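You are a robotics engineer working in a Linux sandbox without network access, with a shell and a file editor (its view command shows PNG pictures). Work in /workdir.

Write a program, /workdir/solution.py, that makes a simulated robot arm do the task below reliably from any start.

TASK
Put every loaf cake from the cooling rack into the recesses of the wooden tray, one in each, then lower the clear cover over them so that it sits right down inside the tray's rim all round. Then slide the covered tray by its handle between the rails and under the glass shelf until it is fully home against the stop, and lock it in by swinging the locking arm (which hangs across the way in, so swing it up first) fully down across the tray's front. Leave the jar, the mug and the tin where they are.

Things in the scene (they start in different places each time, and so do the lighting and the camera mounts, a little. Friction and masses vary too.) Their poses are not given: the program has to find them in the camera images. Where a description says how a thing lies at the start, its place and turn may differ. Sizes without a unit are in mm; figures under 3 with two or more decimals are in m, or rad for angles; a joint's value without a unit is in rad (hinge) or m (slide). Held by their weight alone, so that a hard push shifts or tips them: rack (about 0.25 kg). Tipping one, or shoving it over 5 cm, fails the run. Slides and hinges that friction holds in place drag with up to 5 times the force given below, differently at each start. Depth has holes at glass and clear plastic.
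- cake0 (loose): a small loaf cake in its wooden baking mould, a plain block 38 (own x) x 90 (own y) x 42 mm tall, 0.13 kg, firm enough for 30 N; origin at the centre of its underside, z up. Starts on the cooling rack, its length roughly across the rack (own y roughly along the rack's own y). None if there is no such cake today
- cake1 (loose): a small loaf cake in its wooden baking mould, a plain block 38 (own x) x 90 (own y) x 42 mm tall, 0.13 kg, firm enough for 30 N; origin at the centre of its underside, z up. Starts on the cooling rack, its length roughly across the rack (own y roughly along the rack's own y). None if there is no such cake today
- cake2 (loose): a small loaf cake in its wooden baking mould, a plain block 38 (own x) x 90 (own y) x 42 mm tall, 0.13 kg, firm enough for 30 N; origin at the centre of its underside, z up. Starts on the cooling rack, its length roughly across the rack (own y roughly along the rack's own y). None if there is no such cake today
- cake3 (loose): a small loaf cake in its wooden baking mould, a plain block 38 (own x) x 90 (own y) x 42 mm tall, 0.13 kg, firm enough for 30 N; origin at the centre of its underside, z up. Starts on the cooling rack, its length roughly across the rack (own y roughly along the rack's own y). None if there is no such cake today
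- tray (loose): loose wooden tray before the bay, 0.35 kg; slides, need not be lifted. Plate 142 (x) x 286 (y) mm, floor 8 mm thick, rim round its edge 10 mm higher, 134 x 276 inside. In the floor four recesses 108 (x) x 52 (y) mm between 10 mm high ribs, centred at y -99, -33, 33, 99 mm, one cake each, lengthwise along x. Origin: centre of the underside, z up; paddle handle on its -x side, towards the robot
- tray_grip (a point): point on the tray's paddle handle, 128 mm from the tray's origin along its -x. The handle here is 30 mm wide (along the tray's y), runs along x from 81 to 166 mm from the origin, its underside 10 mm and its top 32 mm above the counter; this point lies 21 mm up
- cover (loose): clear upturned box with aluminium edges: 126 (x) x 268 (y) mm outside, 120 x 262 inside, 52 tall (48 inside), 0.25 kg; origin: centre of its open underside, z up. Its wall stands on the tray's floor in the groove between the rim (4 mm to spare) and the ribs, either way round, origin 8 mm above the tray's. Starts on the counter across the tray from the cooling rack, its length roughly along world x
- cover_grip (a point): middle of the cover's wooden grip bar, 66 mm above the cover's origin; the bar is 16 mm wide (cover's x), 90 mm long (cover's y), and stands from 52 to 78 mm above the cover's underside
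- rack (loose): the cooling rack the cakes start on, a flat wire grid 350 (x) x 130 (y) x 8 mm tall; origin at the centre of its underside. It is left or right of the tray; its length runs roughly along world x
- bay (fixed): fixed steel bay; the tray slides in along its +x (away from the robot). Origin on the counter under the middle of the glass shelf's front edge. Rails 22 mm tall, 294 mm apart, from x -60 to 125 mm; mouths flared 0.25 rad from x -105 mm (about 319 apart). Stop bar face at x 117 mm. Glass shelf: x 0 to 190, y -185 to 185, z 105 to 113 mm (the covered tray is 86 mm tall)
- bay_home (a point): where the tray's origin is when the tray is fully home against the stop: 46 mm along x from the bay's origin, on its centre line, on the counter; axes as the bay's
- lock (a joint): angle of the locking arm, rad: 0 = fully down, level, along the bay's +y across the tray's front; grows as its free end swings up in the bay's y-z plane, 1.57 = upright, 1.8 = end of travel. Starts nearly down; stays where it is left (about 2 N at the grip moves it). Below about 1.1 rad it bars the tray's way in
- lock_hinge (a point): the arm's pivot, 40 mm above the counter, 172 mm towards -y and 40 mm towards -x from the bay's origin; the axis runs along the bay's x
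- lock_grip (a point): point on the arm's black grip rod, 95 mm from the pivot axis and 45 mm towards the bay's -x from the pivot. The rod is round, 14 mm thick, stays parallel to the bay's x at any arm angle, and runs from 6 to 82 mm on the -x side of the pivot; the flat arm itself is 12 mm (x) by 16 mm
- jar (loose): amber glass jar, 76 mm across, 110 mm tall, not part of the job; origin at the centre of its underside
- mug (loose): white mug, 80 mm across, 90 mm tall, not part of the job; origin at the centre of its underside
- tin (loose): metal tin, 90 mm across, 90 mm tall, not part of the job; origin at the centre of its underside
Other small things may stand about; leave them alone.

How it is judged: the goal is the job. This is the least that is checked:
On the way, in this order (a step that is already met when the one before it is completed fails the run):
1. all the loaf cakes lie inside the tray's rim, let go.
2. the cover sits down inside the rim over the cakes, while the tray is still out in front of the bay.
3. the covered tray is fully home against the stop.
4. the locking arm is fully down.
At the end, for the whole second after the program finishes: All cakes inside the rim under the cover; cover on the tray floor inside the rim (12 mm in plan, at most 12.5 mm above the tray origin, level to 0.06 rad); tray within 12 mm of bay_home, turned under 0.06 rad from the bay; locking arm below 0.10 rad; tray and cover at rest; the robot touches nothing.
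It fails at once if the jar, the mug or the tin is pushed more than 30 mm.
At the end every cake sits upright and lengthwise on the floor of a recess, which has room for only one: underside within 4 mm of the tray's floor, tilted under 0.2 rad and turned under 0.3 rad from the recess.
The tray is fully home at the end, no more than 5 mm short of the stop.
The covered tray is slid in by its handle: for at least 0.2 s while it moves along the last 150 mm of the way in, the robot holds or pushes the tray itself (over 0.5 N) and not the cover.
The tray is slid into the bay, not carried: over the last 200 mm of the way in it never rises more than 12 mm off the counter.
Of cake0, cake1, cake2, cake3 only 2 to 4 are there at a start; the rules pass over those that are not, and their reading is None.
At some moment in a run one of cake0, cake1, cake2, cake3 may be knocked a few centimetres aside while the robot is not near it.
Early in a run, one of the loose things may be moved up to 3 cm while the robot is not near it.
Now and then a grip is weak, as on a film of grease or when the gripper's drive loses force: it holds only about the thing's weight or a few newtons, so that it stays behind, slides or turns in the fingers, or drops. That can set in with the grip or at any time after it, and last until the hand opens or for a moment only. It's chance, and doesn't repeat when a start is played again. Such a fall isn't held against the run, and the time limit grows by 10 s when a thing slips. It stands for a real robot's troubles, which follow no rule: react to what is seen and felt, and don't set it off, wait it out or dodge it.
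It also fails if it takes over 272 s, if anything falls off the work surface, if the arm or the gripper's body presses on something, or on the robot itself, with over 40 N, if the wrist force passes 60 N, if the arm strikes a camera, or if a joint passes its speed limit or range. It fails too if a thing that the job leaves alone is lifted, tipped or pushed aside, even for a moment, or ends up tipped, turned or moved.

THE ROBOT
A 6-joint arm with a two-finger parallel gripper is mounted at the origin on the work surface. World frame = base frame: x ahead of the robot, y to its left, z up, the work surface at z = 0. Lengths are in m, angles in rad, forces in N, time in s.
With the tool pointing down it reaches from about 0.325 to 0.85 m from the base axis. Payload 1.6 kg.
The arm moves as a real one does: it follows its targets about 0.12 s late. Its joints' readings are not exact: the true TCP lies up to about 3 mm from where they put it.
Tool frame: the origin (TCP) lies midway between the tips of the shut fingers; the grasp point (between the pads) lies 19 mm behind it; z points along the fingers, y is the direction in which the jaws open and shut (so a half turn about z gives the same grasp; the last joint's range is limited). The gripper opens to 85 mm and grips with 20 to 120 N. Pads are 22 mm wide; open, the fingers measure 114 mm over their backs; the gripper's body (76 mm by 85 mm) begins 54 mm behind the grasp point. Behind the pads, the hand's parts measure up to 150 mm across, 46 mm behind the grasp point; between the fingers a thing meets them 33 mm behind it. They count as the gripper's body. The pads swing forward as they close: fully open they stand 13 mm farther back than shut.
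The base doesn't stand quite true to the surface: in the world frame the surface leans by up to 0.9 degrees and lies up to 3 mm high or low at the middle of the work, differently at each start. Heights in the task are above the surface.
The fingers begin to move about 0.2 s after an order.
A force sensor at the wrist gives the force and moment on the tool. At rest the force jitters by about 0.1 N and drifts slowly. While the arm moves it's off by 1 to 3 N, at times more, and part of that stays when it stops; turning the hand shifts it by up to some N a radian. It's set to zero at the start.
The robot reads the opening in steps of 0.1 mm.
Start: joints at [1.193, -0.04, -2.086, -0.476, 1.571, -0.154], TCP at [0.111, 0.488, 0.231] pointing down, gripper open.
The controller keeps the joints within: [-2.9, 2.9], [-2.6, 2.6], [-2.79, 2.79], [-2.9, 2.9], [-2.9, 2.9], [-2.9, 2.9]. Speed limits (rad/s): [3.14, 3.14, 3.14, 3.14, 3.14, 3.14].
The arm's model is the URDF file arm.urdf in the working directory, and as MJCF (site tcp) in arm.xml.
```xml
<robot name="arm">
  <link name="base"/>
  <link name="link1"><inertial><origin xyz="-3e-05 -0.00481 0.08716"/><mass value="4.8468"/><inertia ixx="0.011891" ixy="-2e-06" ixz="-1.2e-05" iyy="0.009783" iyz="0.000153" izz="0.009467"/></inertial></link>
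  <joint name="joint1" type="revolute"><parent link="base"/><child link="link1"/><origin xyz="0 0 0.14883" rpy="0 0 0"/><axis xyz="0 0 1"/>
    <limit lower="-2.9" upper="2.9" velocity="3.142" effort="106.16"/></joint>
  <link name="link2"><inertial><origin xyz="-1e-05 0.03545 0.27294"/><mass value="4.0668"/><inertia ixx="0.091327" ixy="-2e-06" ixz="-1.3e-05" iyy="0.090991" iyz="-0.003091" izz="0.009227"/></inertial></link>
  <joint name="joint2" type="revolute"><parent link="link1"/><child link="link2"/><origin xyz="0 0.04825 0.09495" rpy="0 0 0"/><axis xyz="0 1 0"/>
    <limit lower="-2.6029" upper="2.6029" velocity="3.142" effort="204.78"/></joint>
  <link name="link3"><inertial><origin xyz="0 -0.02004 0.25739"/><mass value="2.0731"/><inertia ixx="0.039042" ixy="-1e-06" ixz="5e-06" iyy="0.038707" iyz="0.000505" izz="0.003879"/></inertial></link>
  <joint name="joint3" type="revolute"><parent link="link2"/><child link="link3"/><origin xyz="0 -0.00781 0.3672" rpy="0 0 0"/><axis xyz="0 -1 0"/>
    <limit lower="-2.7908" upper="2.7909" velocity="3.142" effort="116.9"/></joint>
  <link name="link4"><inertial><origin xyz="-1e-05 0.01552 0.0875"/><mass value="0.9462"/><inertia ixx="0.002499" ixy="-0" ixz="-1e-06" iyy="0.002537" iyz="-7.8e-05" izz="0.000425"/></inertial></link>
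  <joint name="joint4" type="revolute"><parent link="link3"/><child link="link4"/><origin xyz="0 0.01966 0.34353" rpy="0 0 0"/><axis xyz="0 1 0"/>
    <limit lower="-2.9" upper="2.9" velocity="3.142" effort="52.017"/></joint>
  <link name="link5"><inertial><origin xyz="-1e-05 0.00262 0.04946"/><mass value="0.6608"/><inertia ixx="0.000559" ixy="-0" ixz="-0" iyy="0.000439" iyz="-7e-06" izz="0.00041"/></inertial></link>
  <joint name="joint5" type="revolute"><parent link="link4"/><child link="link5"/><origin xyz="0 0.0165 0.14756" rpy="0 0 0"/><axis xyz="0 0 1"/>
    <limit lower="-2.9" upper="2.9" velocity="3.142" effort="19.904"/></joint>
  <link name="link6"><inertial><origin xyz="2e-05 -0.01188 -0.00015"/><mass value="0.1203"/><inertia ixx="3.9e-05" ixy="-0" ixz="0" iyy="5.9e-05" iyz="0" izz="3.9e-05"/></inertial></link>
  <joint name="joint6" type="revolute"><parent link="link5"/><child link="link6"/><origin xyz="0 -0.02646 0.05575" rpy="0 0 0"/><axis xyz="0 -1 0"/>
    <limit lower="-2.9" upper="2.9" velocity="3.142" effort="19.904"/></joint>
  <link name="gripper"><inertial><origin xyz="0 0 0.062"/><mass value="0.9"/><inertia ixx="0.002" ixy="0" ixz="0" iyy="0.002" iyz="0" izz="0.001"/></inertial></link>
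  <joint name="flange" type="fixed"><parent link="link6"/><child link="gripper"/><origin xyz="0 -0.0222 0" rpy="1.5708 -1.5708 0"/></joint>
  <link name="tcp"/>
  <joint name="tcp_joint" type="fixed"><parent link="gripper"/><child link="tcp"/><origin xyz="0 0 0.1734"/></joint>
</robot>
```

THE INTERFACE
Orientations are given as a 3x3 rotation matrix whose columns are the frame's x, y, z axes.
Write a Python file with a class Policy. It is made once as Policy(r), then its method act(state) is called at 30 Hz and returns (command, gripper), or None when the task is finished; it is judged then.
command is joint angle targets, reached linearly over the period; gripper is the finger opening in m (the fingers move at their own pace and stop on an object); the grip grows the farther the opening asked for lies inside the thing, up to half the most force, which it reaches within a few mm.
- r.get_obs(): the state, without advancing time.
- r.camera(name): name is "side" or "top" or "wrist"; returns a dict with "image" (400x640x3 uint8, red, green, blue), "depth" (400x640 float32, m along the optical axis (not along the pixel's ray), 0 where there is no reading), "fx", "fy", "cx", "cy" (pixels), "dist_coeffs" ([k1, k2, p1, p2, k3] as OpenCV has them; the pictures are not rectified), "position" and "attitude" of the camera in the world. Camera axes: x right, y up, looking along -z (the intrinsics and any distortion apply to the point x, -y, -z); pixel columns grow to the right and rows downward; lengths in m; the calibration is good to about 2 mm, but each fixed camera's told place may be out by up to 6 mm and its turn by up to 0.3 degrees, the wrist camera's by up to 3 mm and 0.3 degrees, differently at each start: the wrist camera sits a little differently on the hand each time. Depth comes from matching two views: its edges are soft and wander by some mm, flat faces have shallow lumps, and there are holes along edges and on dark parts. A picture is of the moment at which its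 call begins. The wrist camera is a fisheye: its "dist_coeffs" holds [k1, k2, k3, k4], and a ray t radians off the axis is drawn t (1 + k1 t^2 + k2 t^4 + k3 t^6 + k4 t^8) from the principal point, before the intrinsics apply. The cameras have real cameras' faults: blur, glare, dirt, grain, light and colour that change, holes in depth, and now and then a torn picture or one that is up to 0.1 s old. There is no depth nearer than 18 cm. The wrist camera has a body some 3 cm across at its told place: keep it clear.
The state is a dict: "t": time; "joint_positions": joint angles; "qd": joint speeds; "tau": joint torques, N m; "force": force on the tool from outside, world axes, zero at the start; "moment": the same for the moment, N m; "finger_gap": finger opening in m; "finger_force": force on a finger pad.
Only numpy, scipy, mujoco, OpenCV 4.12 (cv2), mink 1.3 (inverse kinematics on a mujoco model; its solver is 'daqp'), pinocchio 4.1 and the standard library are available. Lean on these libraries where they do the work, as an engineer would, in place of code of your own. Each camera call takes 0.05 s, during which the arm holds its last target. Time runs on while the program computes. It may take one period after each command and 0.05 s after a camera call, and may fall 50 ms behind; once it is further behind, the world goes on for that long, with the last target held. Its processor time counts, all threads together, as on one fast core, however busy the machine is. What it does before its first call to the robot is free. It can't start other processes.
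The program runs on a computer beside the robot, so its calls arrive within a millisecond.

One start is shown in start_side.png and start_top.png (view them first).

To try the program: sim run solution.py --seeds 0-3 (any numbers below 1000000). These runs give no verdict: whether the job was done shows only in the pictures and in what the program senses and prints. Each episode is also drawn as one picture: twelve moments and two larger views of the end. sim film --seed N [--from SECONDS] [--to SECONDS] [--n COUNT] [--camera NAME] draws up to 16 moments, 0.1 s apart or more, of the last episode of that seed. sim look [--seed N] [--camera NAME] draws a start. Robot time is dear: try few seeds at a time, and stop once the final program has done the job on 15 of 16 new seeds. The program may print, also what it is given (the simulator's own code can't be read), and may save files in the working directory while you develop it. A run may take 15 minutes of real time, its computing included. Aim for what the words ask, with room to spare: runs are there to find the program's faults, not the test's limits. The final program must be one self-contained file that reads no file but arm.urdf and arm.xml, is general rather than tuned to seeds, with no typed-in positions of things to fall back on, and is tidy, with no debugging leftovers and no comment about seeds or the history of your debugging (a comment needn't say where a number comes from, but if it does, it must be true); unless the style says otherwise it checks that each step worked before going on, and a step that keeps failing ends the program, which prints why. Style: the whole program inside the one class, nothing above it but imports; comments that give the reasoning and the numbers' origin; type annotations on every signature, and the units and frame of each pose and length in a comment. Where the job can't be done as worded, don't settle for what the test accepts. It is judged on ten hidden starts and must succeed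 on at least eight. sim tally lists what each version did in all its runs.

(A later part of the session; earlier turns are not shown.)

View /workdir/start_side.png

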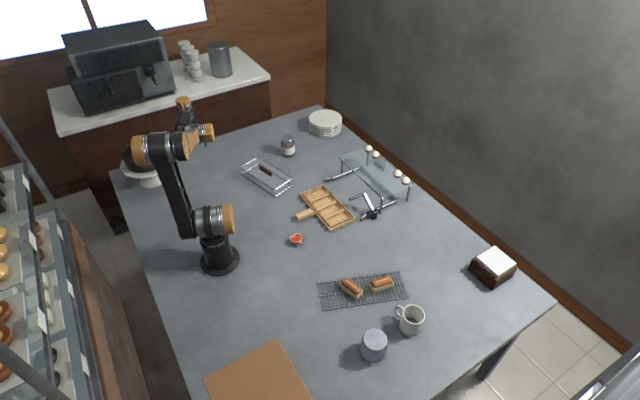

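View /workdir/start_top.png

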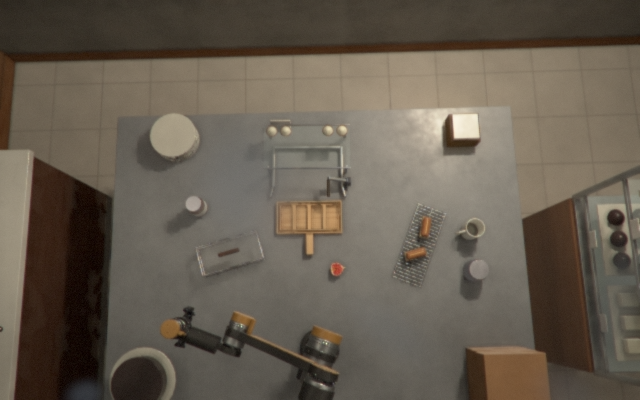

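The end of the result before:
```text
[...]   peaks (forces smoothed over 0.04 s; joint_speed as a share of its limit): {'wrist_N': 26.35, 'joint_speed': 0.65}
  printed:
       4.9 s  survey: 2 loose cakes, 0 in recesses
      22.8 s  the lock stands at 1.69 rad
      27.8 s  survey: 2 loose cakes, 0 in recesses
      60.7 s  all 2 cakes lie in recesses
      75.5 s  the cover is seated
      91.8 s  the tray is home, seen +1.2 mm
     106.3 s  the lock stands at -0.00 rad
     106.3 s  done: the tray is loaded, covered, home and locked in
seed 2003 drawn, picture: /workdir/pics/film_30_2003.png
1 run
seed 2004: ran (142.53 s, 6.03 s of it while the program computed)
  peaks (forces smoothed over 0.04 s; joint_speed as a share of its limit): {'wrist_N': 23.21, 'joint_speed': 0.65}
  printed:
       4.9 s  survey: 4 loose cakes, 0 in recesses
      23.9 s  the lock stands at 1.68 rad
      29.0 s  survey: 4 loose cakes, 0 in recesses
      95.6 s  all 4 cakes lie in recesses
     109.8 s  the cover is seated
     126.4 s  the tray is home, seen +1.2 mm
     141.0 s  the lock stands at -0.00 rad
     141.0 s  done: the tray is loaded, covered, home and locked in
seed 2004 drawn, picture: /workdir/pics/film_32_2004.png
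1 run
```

```bash
cd /workdir; for b in "2005 2006 2007 2008" "2009 2010 2011 2012"; do for s in $b; do sim run solution.py --seeds $s > data/f_$s.txt 2>&1 & done; wait; done; cat data/f_200[5-9].txt data/f_201[0-2].txt | grep -v -e printed -e '^1 run'
```

View /workdir/pics/film_31_2002.png

```text
seed 2005: ran (130.49 s, 5.26 s of it while the program computed)
  peaks (forces smoothed over 0.04 s; joint_speed as a share of its limit): {'wrist_N': 23.5, 'joint_speed': 0.65}
       4.9 s  survey: 3 loose cakes, 0 in recesses
      22.7 s  the lock stands at 1.70 rad
      27.7 s  survey: 3 loose cakes, 0 in recesses
      75.5 s  all 3 cakes lie in recesses
      89.1 s  the cover is seated
     107.5 s  the tray is not surely home, seen +1.7 mm
     114.6 s  the tray is home, seen +1.2 mm
     129.0 s  the lock stands at -0.00 rad
     129.0 s  done: the tray is loaded, covered, home and locked in
seed 2005 drawn, picture: /workdir/pics/film_36_2005.png
seed 2006: ran (123.37 s, 5.36 s of it while the program computed)
  peaks (forces smoothed over 0.04 s; joint_speed as a share of its limit): {'wrist_N': 23.53, 'joint_speed': 0.65}
       4.8 s  survey: 3 loose cakes, 0 in recesses
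      23.1 s  the lock stands at 1.68 rad
      28.1 s  survey: 3 loose cakes, 0 in recesses
      78.0 s  all 3 cakes lie in recesses
      91.0 s  the cover is seated
     107.5 s  the tray is home, seen +1.1 mm
     121.9 s  the lock stands at -0.00 rad
     121.9 s  done: the tray is loaded, covered, home and locked in
seed 2006 drawn, picture: /workdir/pics/film_37_2006.png
seed 2007: ran (123.47 s, 5.55 s of it while the program computed)
  peaks (forces smoothed over 0.04 s; joint_speed as a share of its limit): {'wrist_N': 22.84, 'joint_speed': 0.65}
       4.8 s  survey: 3 loose cakes, 0 in recesses
      23.9 s  the lock stands at 1.70 rad
      28.9 s  survey: 3 loose cakes, 0 in recesses
      77.9 s  all 3 cakes lie in recesses
      90.8 s  the cover is seated
     107.4 s  the tray is home, seen +1.7 mm
     122.0 s  the lock stands at -0.00 rad
     122.0 s  done: the tray is loaded, covered, home and locked in
seed 2007 drawn, picture: /workdir/pics/film_35_2007.png
seed 2008: ran (127.5 s, 5.25 s of it while the program computed)
  peaks (forces smoothed over 0.04 s; joint_speed as a share of its limit): {'wrist_N': 25.46, 'joint_speed': 0.65}
       4.8 s  survey: 3 loose cakes, 0 in recesses
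      23.8 s  the lock stands at 1.67 rad
      29.0 s  survey: 3 loose cakes, 0 in recesses
      82.0 s  all 3 cakes lie in recesses
      94.9 s  the cover is seated
     111.4 s  the tray is home, seen +1.1 mm
     126.0 s  the lock stands at -0.00 rad
     126.0 s  done: the tray is loaded, covered, home and locked in
seed 2008 drawn, picture: /workdir/pics/film_34_2008.png
seed 2009: ran (127.9 s, 6.17 s of it while the program computed)
  peaks (forces smoothed over 0.04 s; joint_speed as a share of its limit): {'wrist_N': 24.81, 'joint_speed': 0.65}
       4.8 s  survey: 3 loose cakes, 0 in recesses
      23.2 s  the lock stands at 1.68 rad
      28.3 s  survey: 3 loose cakes, 0 in recesses
      65.3 s  survey: 1 loose cakes, 2 in recesses
      82.3 s  all 3 cakes lie in recesses
      95.1 s  the cover is seated
     111.8 s  the tray is home, seen +1.3 mm
     126.4 s  the lock stands at -0.00 rad
     126.4 s  done: the tray is loaded, covered, home and locked in
seed 2009 drawn, picture: /workdir/pics/film_41_2009.png
seed 2010: ran (125.02 s, 5.0 s of it while the program computed)
  peaks (forces smoothed over 0.04 s; joint_speed as a share of its limit): {'wrist_N': 23.27, 'joint_speed': 0.65}
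       4.8 s  survey: 3 loose cakes, 0 in recesses
      23.5 s  the lock stands at 1.70 rad
      28.6 s  survey: 3 loose cakes, 0 in recesses
      78.1 s  all 3 cakes lie in recesses
      92.0 s  the cover is seated
     109.1 s  the tray is home, seen +1.5 mm
     123.5 s  the lock stands at -0.00 rad
     123.5 s  done: the tray is loaded, covered, home and locked in
seed 2010 drawn, picture: /workdir/pics/film_39_2010.png
seed 2011: ran (105.33 s, 4.07 s of it while the program computed)
  peaks (forces smoothed over 0.04 s; joint_speed as a share of its limit): {'wrist_N': 20.86, 'joint_speed': 0.65}
       4.9 s  survey: 2 loose cakes, 0 in recesses
      22.2 s  the lock stands at 1.71 rad
      27.3 s  survey: 2 loose cakes, 0 in recesses
      59.3 s  all 2 cakes lie in recesses
      72.6 s  the cover is seated
      89.3 s  the tray is home, seen +1.2 mm
     103.8 s  the lock stands at -0.00 rad
     103.8 s  done: the tray is loaded, covered, home and locked in
seed 2011 drawn, picture: /workdir/pics/film_40_2011.png
seed 2012: ran (133.49 s, 6.19 s of it while the program computed)
  peaks (forces smoothed over 0.04 s; joint_speed as a share of its limit): {'wrist_N': 22.94, 'joint_speed': 0.65}
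       4.8 s  survey: 3 loose cakes, 0 in recesses
      22.9 s  the lock stands at 1.69 rad
      27.9 s  survey: 3 loose cakes, 0 in recesses
      76.4 s  all 3 cakes lie in recesses
      82.5 s  the cover did not stay in the fingers
      84.4 s  the cover is not seated
      87.0 s  all 3 cakes lie in recesses
     101.2 s  the cover is seated
     117.5 s  the tray is home, seen +1.4 mm
     132.0 s  the lock stands at -0.00 rad
     132.0 s  done: the tray is loaded, covered, home and locked in
seed 2012 drawn, picture: /workdir/pics/film_38_2012.png
```

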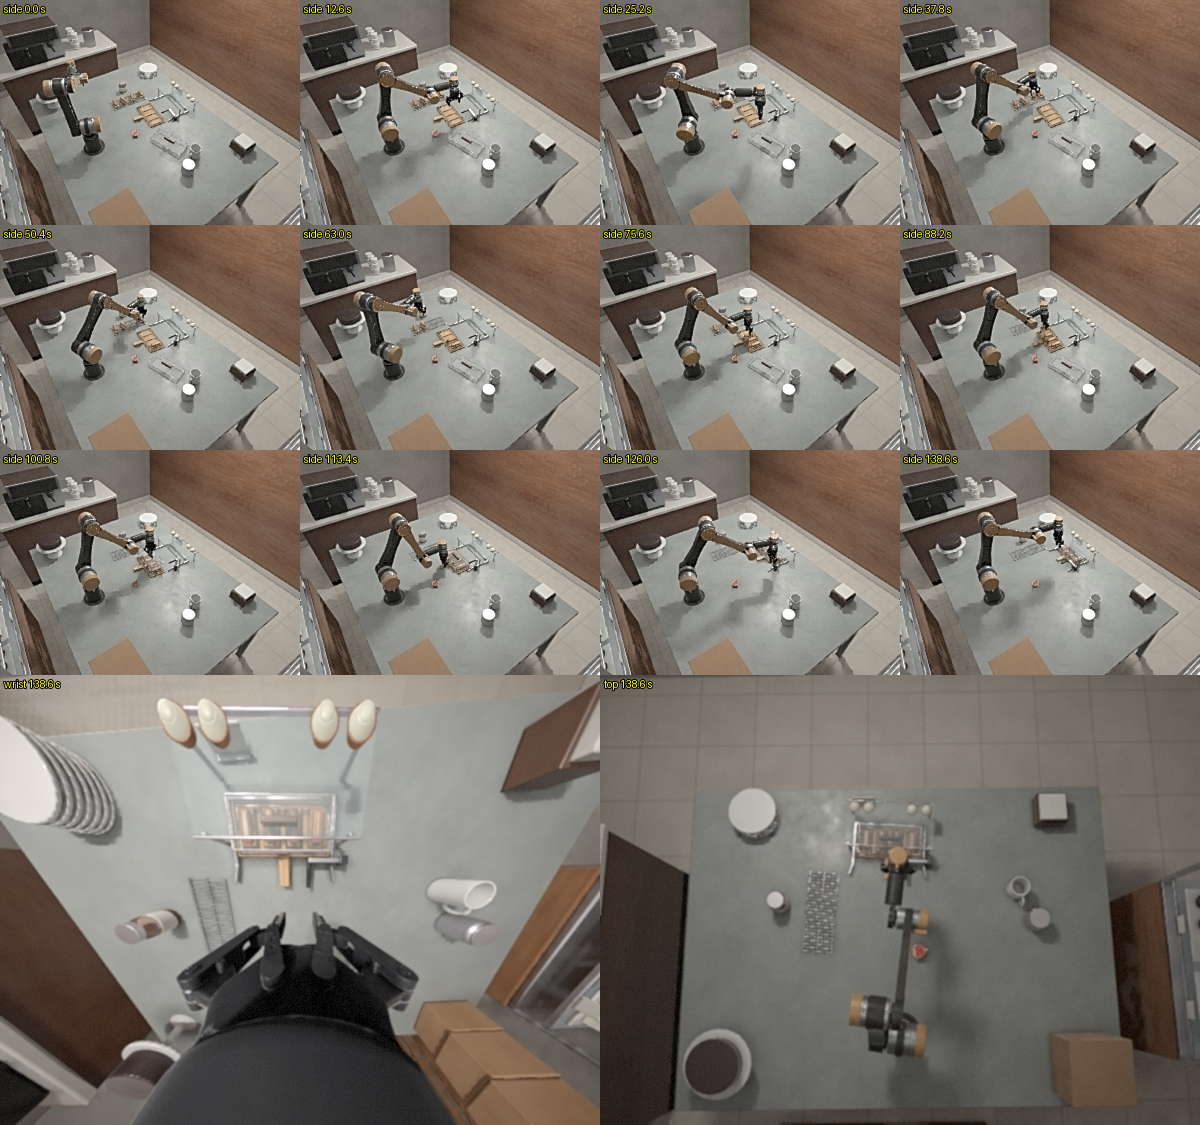

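```bash
cd /workdir; for s in 2013 2014 2015 2016; do sim run solution.py --seeds $s > data/f_$s.txt 2>&1 & done; wait; cat data/f_201[3-6].txt | grep -v -e printed -e '^1 run'
for s in $(seq 2001 2016); do sim film --seed $s --n 2 --camera top | awk '{print $2}'; done > data/films.txt
python - <<'E'
import cv2,numpy as np,glob
fs=[l.strip() for l in open('data/films.txt')]; print(fs[0],cv2.imread(fs[0]).shape)
o=[]
for f in fs:
    a=cv2.imread(f); w=a.shape[1]//2; A,B=a[100:330,110:520],a[100:330,w+110:w+520]
    g=lambda I: cv2.GaussianBlur(I.astype(np.float32)/I.mean((0,1)),(3,3),0)
    o.append(np.hstack([B,np.uint8(np.clip(128+200*(g(A)-g(B)),0,255))]))
cv2.imwrite('m.png',np.vstack([np.hstack(o[i:i+2]) for i in range(0,16,2)]))
o=[cv2.resize(cv2.imread(glob.glob(f'pics/film_*_{s}.png')[0])[765:905,180:390],None,fx=2,fy=2,interpolation=cv2.INTER_CUBIC) for s in range(2001,2017)]
cv2.imwrite('m2.png',np.vstack([np.hstack(o[i:i+4]) for i in range(0,16,4)]))
E
```

View /workdir/m.png

View /workdir/m2.png

```text
seed 2013: ran (140.52 s, 6.66 s of it while the program computed)
  peaks (forces smoothed over 0.04 s; joint_speed as a share of its limit): {'wrist_N': 25.12, 'joint_speed': 0.65}
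       4.8 s  survey: 4 loose cakes, 0 in recesses
      23.1 s  the lock stands at 1.68 rad
      28.0 s  survey: 4 loose cakes, 0 in recesses
      93.5 s  all 4 cakes lie in recesses
     108.1 s  the cover is seated
     124.5 s  the tray is home, seen +0.9 mm
     139.0 s  the lock stands at -0.01 rad
     139.0 s  done: the tray is loaded, covered, home and locked in
seed 2013 drawn, picture: /workdir/pics/film_44_2013.png
seed 2014: ran (121.46 s, 5.51 s of it while the program computed)
  peaks (forces smoothed over 0.04 s; joint_speed as a share of its limit): {'wrist_N': 23.37, 'joint_speed': 0.65}
       4.8 s  survey: 3 loose cakes, 0 in recesses
      22.6 s  the lock stands at 1.70 rad
      27.7 s  survey: 3 loose cakes, 0 in recesses
      75.5 s  all 3 cakes lie in recesses
      88.5 s  the cover is seated
     105.5 s  the tray is home, seen +1.1 mm
     120.0 s  the lock stands at -0.00 rad
     120.0 s  done: the tray is loaded, covered, home and locked in
seed 2014 drawn, picture: /workdir/pics/film_42_2014.png
seed 2015: ran (125.72 s, 5.07 s of it while the program computed)
  peaks (forces smoothed over 0.04 s; joint_speed as a share of its limit): {'wrist_N': 24.88, 'joint_speed': 0.65}
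       4.8 s  survey: 3 loose cakes, 0 in recesses
      22.4 s  the lock stands at 1.69 rad
      27.4 s  survey: 3 loose cakes, 0 in recesses
      76.0 s  all 3 cakes lie in recesses
      90.4 s  the cover is seated
     109.7 s  the tray is home, seen +0.7 mm
     124.2 s  the lock stands at -0.01 rad
     124.2 s  done: the tray is loaded, covered, home and locked in
seed 2015 drawn, picture: /workdir/pics/film_45_2015.png
seed 2016: ran (120.89 s, 4.97 s of it while the program computed)
  peaks (forces smoothed over 0.04 s; joint_speed as a share of its limit): {'wrist_N': 26.24, 'joint_speed': 0.65}
       4.9 s  survey: 3 loose cakes, 0 in recesses
      22.6 s  the lock stands at 1.69 rad
      27.6 s  survey: 3 loose cakes, 0 in recesses
      74.3 s  all 3 cakes lie in recesses
      88.2 s  the cover is seated
     104.7 s  the tray is home, seen +1.4 mm
     119.4 s  the lock stands at -0.00 rad
     119.4 s  done: the tray is loaded, covered, home and locked in
seed 2016 drawn, picture: /workdir/pics/film_43_2016.png
/workdir/pics/part_1_2001.png (450, 1200, 3)
```

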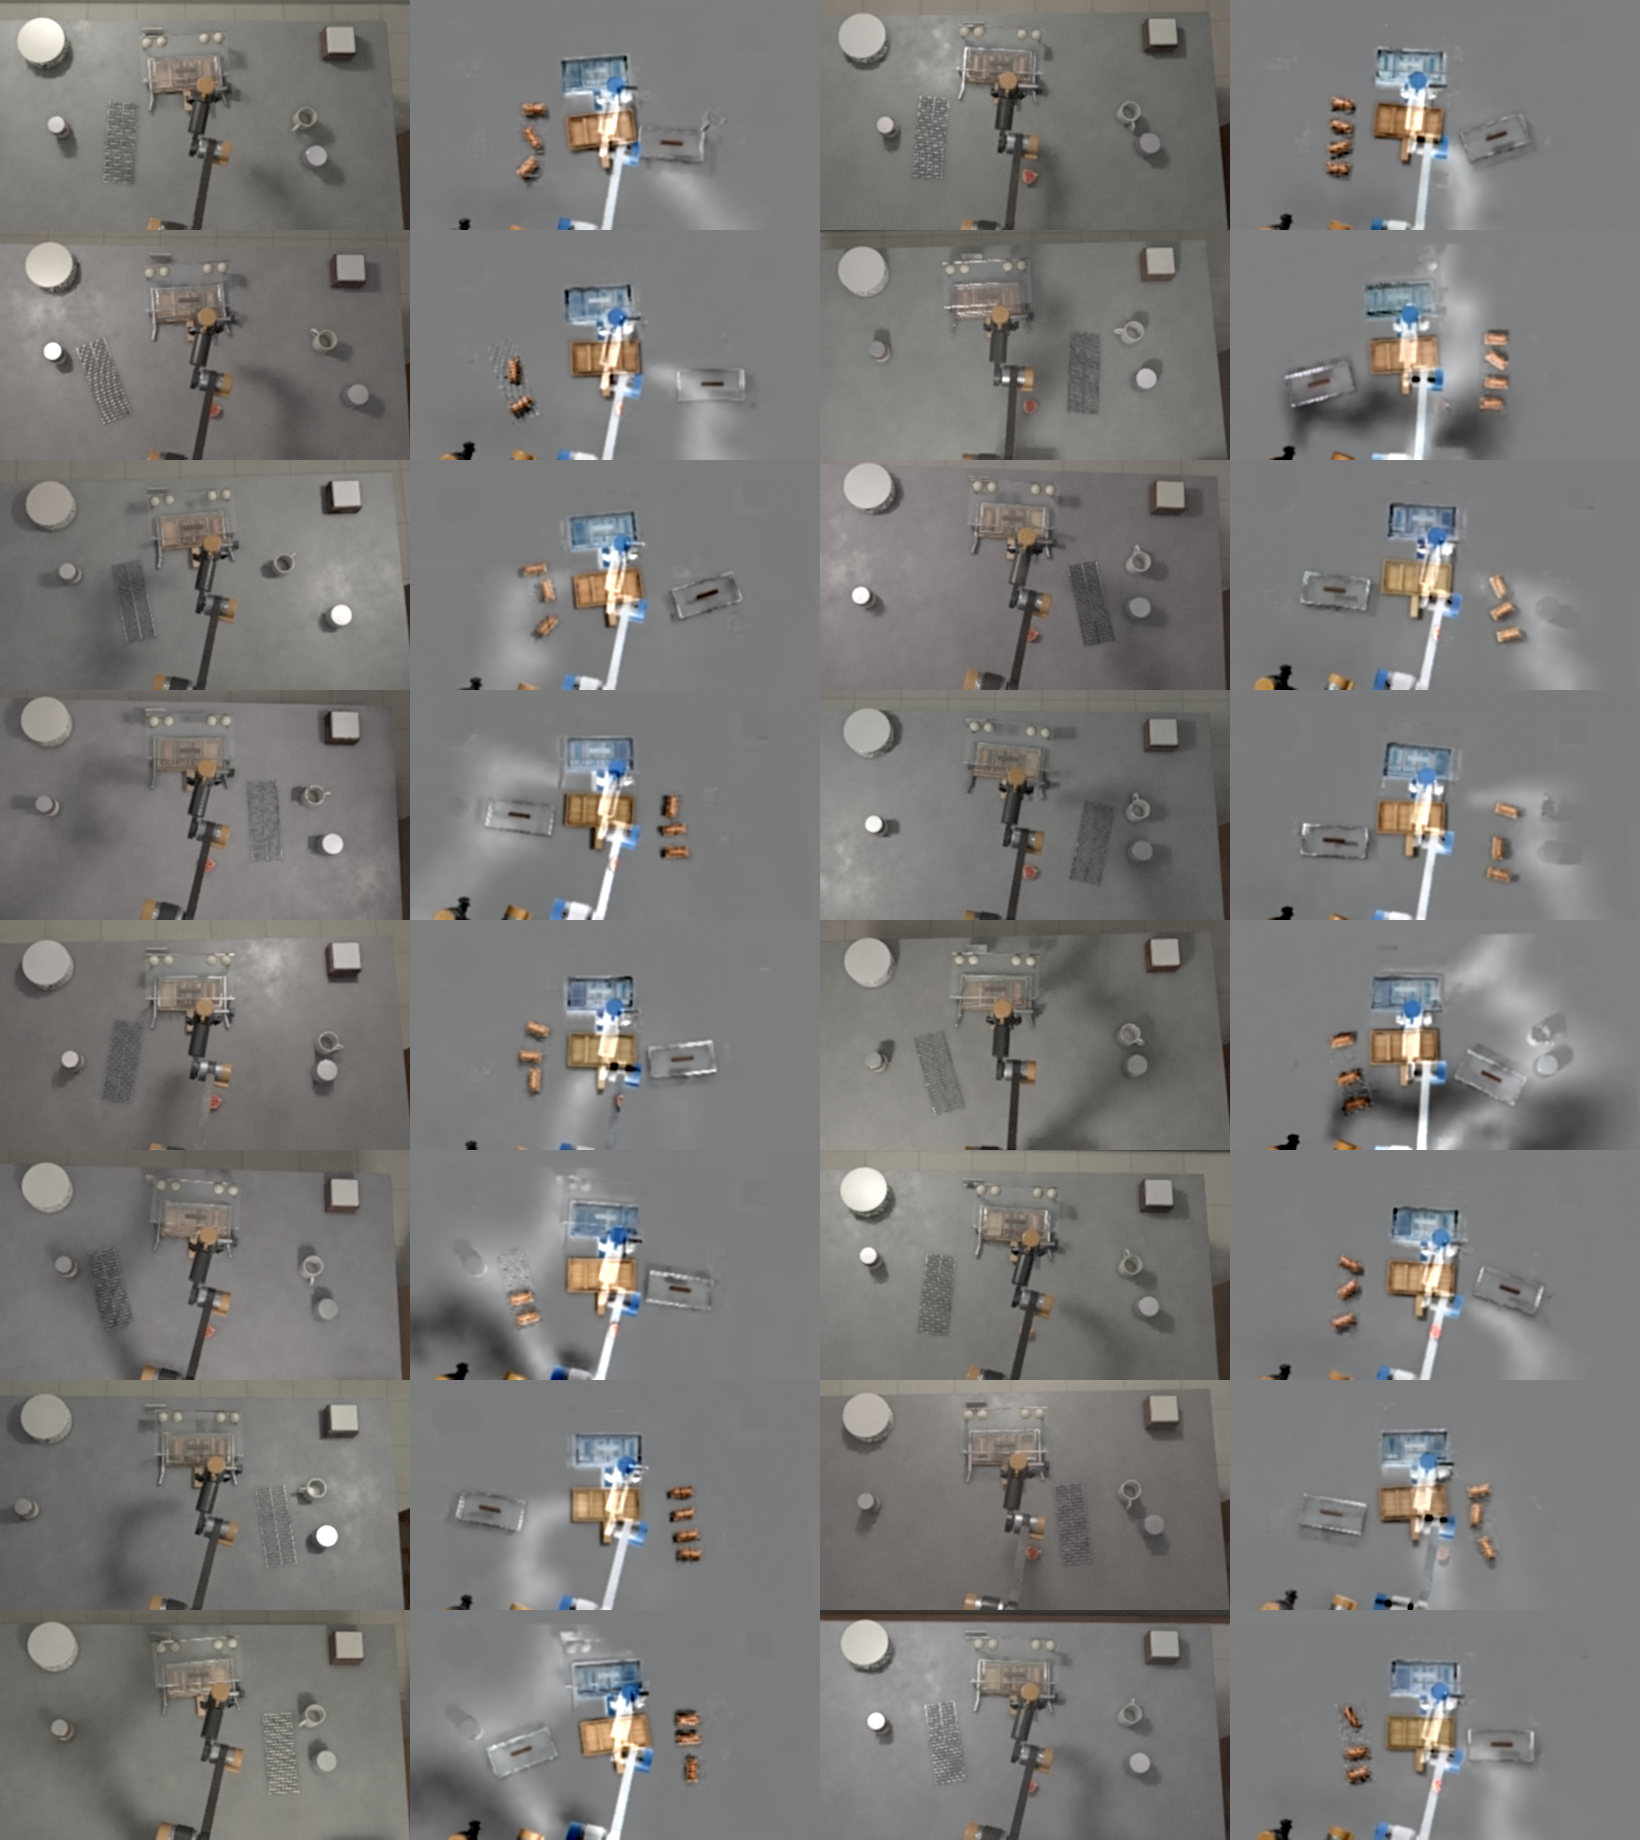

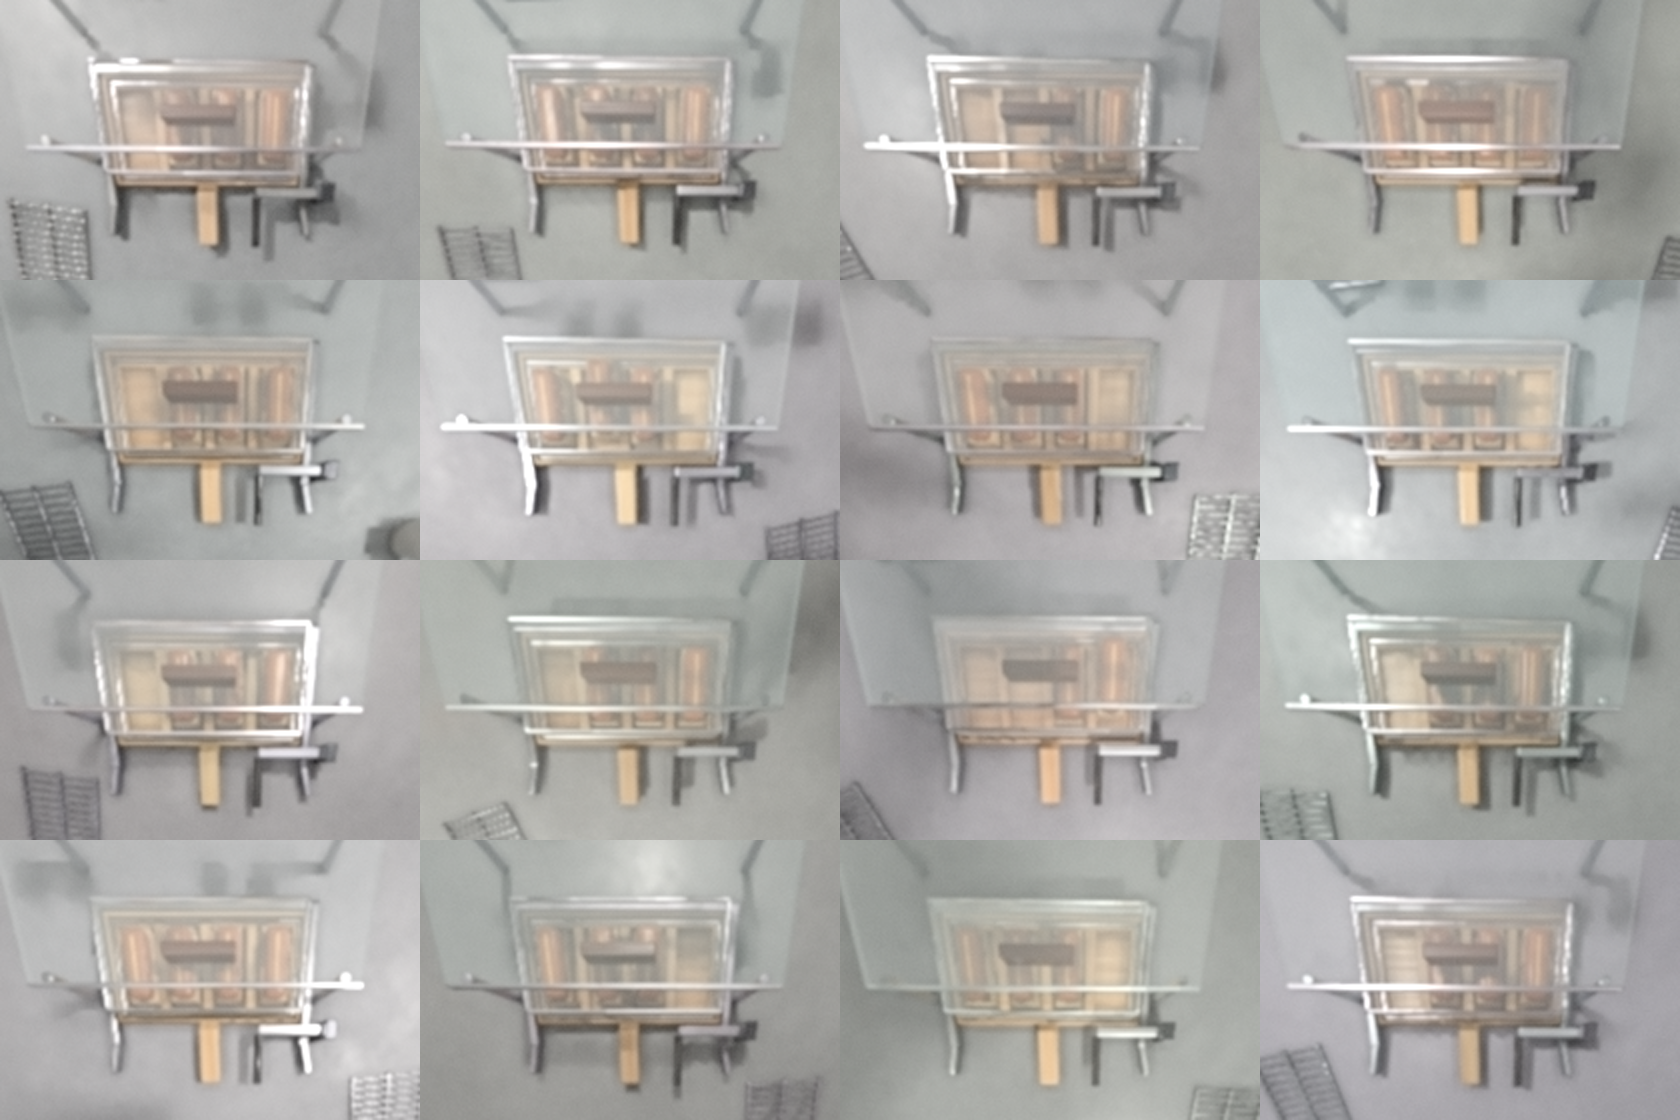

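```bash
cd /workdir && md5sum solution.py && sim film --seed 2001 --camera top --n 16; ls pics | grep 2001; cat data/f_2001.txt | tail -40; sim tally | tail -30
```

```text
a5b22b213a663bb6cdde7b92bf69ff5a  solution.py
picture: /workdir/pics/part_17_2001.png
film_33_2001.png
part_17_2001.png
part_1_2001.png
seed 2001: ran (120.17 s, 5.12 s of it while the program computed)
  peaks (forces smoothed over 0.04 s; joint_speed as a share of its limit): {'wrist_N': 21.14, 'joint_speed': 0.65}
  printed:
       4.9 s  survey: 3 loose cakes, 0 in recesses
      22.6 s  the lock stands at 1.70 rad
      27.7 s  survey: 3 loose cakes, 0 in recesses
      75.3 s  all 3 cakes lie in recesses
      89.5 s  the cover is seated
     105.8 s  the tray is home, seen +1.2 mm
     118.7 s  the lock stands at -0.01 rad
     118.7 s  done: the tray is loaded, covered, home and locked in
seed 2001 drawn, picture: /workdir/pics/film_33_2001.png
1 run
versions 1-17: 18 runs
version 18, dev/d_12.py: 1 runs, on seeds 12; peak wrist force 24 N, highest fall 0 mm, largest shift of a thing to be left alone 0 mm
version 19, dev/d_111.py: 1 runs, on seeds 111; peak wrist force 22 N, highest fall 0 mm, largest shift of a thing to be left alone 0 mm
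version 20, dev/d_121.py: 1 runs, on seeds 121; peak wrist force 19 N, highest fall 0 mm, largest shift of a thing to be left alone 0 mm
version 21, dev/d_113.py: 1 runs, on seeds 113; peak wrist force 24 N, highest fall 0 mm, largest shift of a thing to be left alone 0 mm
version 22, dev/d_103.py: 1 runs, on seeds 103; peak wrist force 26 N, highest fall 0 mm, largest shift of a thing to be left alone 0 mm
version 23, dev/d_11.py: 1 runs, on seeds 11; peak wrist force 22 N, highest fall 0 mm, largest shift of a thing to be left alone 0 mm
version 24, dev/d_120.py: 1 runs, on seeds 120; peak wrist force 22 N, highest fall 0 mm, largest shift of a thing to be left alone 0 mm
version 25, dev/d_118.py: 1 runs, on seeds 118; peak wrist force 25 N, highest fall 0 mm, largest shift of a thing to be left alone 0 mm
version 26, dev/d_13.py: 1 runs, on seeds 13; peak wrist force 27 N, highest fall 20 mm, largest shift of a thing to be left alone 0 mm
version 27, dev/d_5.py: 1 runs, on seeds 5; peak wrist force 21 N, highest fall 0 mm, largest shift of a thing to be left alone 0 mm
version 28, dev/d_15.py: 1 runs, on seeds 15; peak wrist force 26 N, highest fall 73 mm, largest shift of a thing to be left alone 0 mm
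version 29, solution.py as it stands: 16 runs, on seeds 2001-2016; peak wrist force 26 N, highest fall 1 mm, largest shift of a thing to be left alone 6 mm
```

View /workdir/pics/part_17_2001.png

```bash
cd /workdir && sim tally --help; sim --help; sim tally; grep -h peaks data/f_20*.txt; ls dev data | head -150
```

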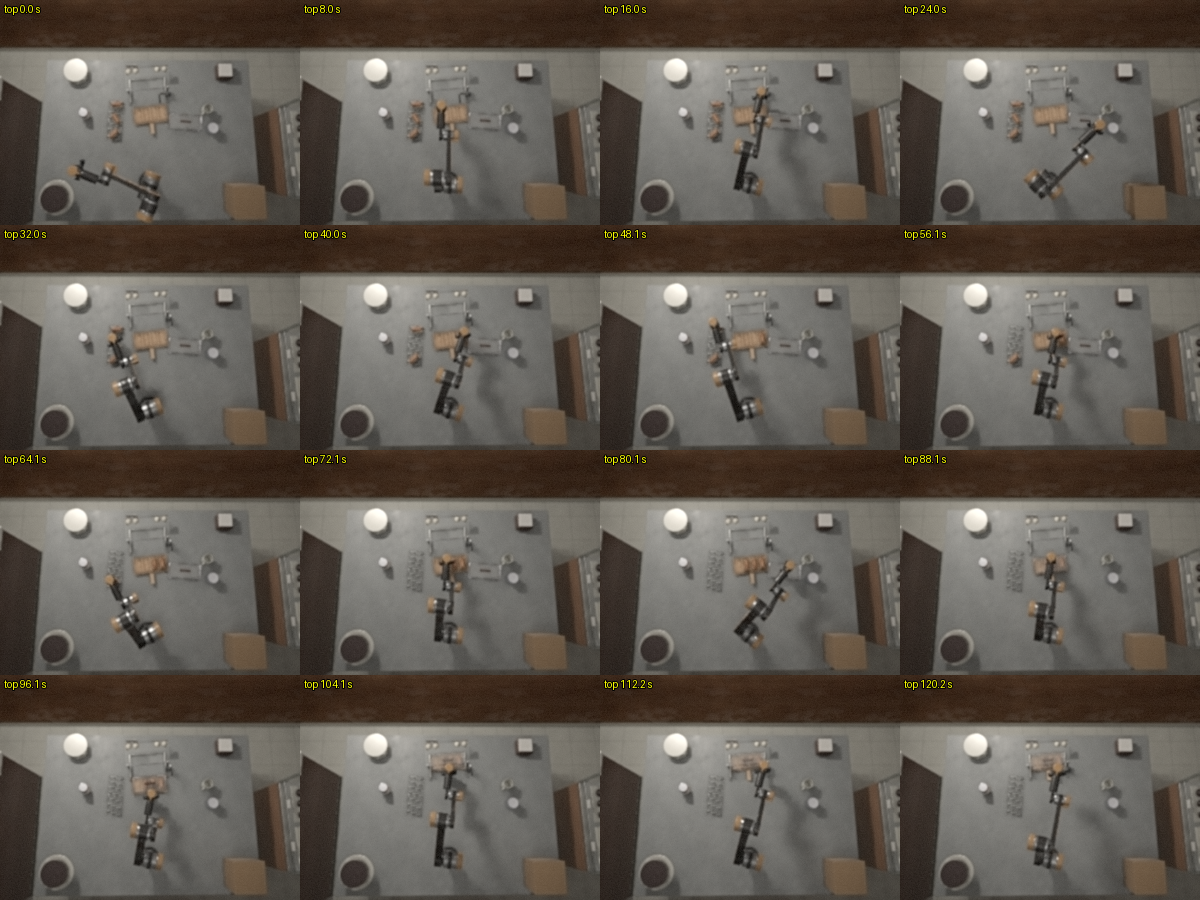

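```text
usage: sim tally [-h] [program]

positional arguments:
  program

options:
  -h, --help  show this help message and exit
usage: sim [-h] {run,look,film,tally} ...

positional arguments:
  {run,look,film,tally}

options:
  -h, --help            show this help message and exit
versions 1-17: 18 runs
version 18, dev/d_12.py: 1 runs, on seeds 12; peak wrist force 24 N, highest fall 0 mm, largest shift of a thing to be left alone 0 mm
version 19, dev/d_111.py: 1 runs, on seeds 111; peak wrist force 22 N, highest fall 0 mm, largest shift of a thing to be left alone 0 mm
version 20, dev/d_121.py: 1 runs, on seeds 121; peak wrist force 19 N, highest fall 0 mm, largest shift of a thing to be left alone 0 mm
version 21, dev/d_113.py: 1 runs, on seeds 113; peak wrist force 24 N, highest fall 0 mm, largest shift of a thing to be left alone 0 mm
version 22, dev/d_103.py: 1 runs, on seeds 103; peak wrist force 26 N, highest fall 0 mm, largest shift of a thing to be left alone 0 mm
version 23, dev/d_11.py: 1 runs, on seeds 11; peak wrist force 22 N, highest fall 0 mm, largest shift of a thing to be left alone 0 mm
version 24, dev/d_120.py: 1 runs, on seeds 120; peak wrist force 22 N, highest fall 0 mm, largest shift of a thing to be left alone 0 mm
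version 25, dev/d_118.py: 1 runs, on seeds 118; peak wrist force 25 N, highest fall 0 mm, largest shift of a thing to be left alone 0 mm
version 26, dev/d_13.py: 1 runs, on seeds 13; peak wrist force 27 N, highest fall 20 mm, largest shift of a thing to be left alone 0 mm
version 27, dev/d_5.py: 1 runs, on seeds 5; peak wrist force 21 N, highest fall 0 mm, largest shift of a thing to be left alone 0 mm
version 28, dev/d_15.py: 1 runs, on seeds 15; peak wrist force 26 N, highest fall 73 mm, largest shift of a thing to be left alone 0 mm
version 29, solution.py as it stands: 16 runs, on seeds 2001-2016; peak wrist force 26 N, highest fall 1 mm, largest shift of a thing to be left alone 6 mm
  peaks (forces smoothed over 0.04 s; joint_speed as a share of its limit): {'wrist_N': 21.14, 'joint_speed': 0.65}
  peaks (forces smoothed over 0.04 s; joint_speed as a share of its limit): {'wrist_N': 22.16, 'joint_speed': 0.65}
  peaks (forces smoothed over 0.04 s; joint_speed as a share of its limit): {'wrist_N': 26.35, 'joint_speed': 0.65}
  peaks (forces smoothed over 0.04 s; joint_speed as a share of its limit): {'wrist_N': 23.21, 'joint_speed': 0.65}
  peaks (forces smoothed over 0.04 s; joint_speed as a share of its limit): {'wrist_N': 23.5, 'joint_speed': 0.65}
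  peaks (forces smoothed over 0.04 s; joint_speed as a share of its limit): {'wrist_N': 23.53, 'joint_speed': 0.65}
  peaks (forces smoothed over 0.04 s; joint_speed as a share of its limit): {'wrist_N': 22.84, 'joint_speed': 0.65}
  peaks (forces smoothed over 0.04 s; joint_speed as a share of its limit): {'wrist_N': 25.46, 'joint_speed': 0.65}
  peaks (forces smoothed over 0.04 s; joint_speed as a share of its limit): {'wrist_N': 24.81, 'joint_speed': 0.65}
  peaks (forces smoothed over 0.04 s; joint_speed as a share of its limit): {'wrist_N': 23.27, 'joint_speed': 0.65}
  peaks (forces smoothed over 0.04 s; joint_speed as a share of its limit): {'wrist_N': 20.86, 'joint_speed': 0.65}
  peaks (forces smoothed over 0.04 s; joint_speed as a share of its limit): {'wrist_N': 22.94, 'joint_speed': 0.65}
  peaks (forces smoothed over 0.04 s; joint_speed as a share of its limit): {'wrist_N': 25.12, 'joint_speed': 0.65}
  peaks (forces smoothed over 0.04 s; joint_speed as a share of its limit): {'wrist_N': 23.37, 'joint_speed': 0.65}
  peaks (forces smoothed over 0.04 s; joint_speed as a share of its limit): {'wrist_N': 24.88, 'joint_speed': 0.65}
  peaks (forces smoothed over 0.04 s; joint_speed as a share of its limit): {'wrist_N': 26.24, 'joint_speed': 0.65}
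data:
ba_11.png
ba_118.png
ba_120.png
ba_15.png
f_2001.txt
f_2002.txt
f_2003.txt
f_2004.txt
f_2005.txt
f_2006.txt
f_2007.txt
f_2008.txt
f_2009.txt
f_2010.txt
f_2011.txt
f_2012.txt
f_2013.txt
f_2014.txt
f_2015.txt
f_2016.txt
films.txt
looks.txt
o_1.txt
o_10.txt
o_103.txt
o_11.txt
o_111.txt
o_113.txt
o_118.txt
o_12.txt
o_120.txt
o_121.txt
o_13.txt
o_14.txt
o_15.txt
o_2.txt
o_4.txt
o_5.txt
o_6.txt
p0.pkl
run_1.pkl
run_10.pkl
run_103.pkl
run_11.pkl
run_111.pkl
run_113.pkl
run_118.pkl
run_12.pkl
run_120.pkl
run_121.pkl
run_13.pkl
run_14.pkl
run_15.pkl
run_2.pkl
run_2b.pkl
run_3.pkl
run_4.pkl
run_5.pkl
run_6.pkl
s0.pkl
s1.pkl
shots_103_0.pkl
shots_10_0.pkl
shots_111_0.pkl
shots_113_0.pkl
shots_118_0.pkl
shots_11_0.pkl
shots_11_1.pkl
shots_120_0.pkl
shots_121_0.pkl
shots_12_0.pkl
shots_13_0.pkl
shots_14_0.pkl
shots_15_0.pkl
shots_15_1.pkl
shots_1_0.pkl
shots_2_0.pkl
shots_3_0.pkl
shots_5_0.pkl
shots_6_0.pkl

dev:
batch.sh
cam.py
d_1.py
d_10.py
d_103.py
d_11.py
d_111.py
d_113.py
d_118.py
d_12.py
d_120.py
d_121.py
d_13.py
d_14.py
d_15.py
d_2.py
d_3.py
d_4.py
d_5.py
d_6.py
e1.py
e10.py
e2.py
e3.py
e4.py
e5.py
e6.py
e7.py
e8.py
e9.py
ed.py
fit0.py
go.sh
off.py
p0.py
p1.py
plot.py
slips.py
t1.py
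t2.py
t3.py
t4.py
t5.py
t6.py
t7.py
t8.py
wrap.txt
x_adj.txt
x_drop.txt
x_side.txt
x_side2.txt
x_tray.txt
x_tumble.txt
```

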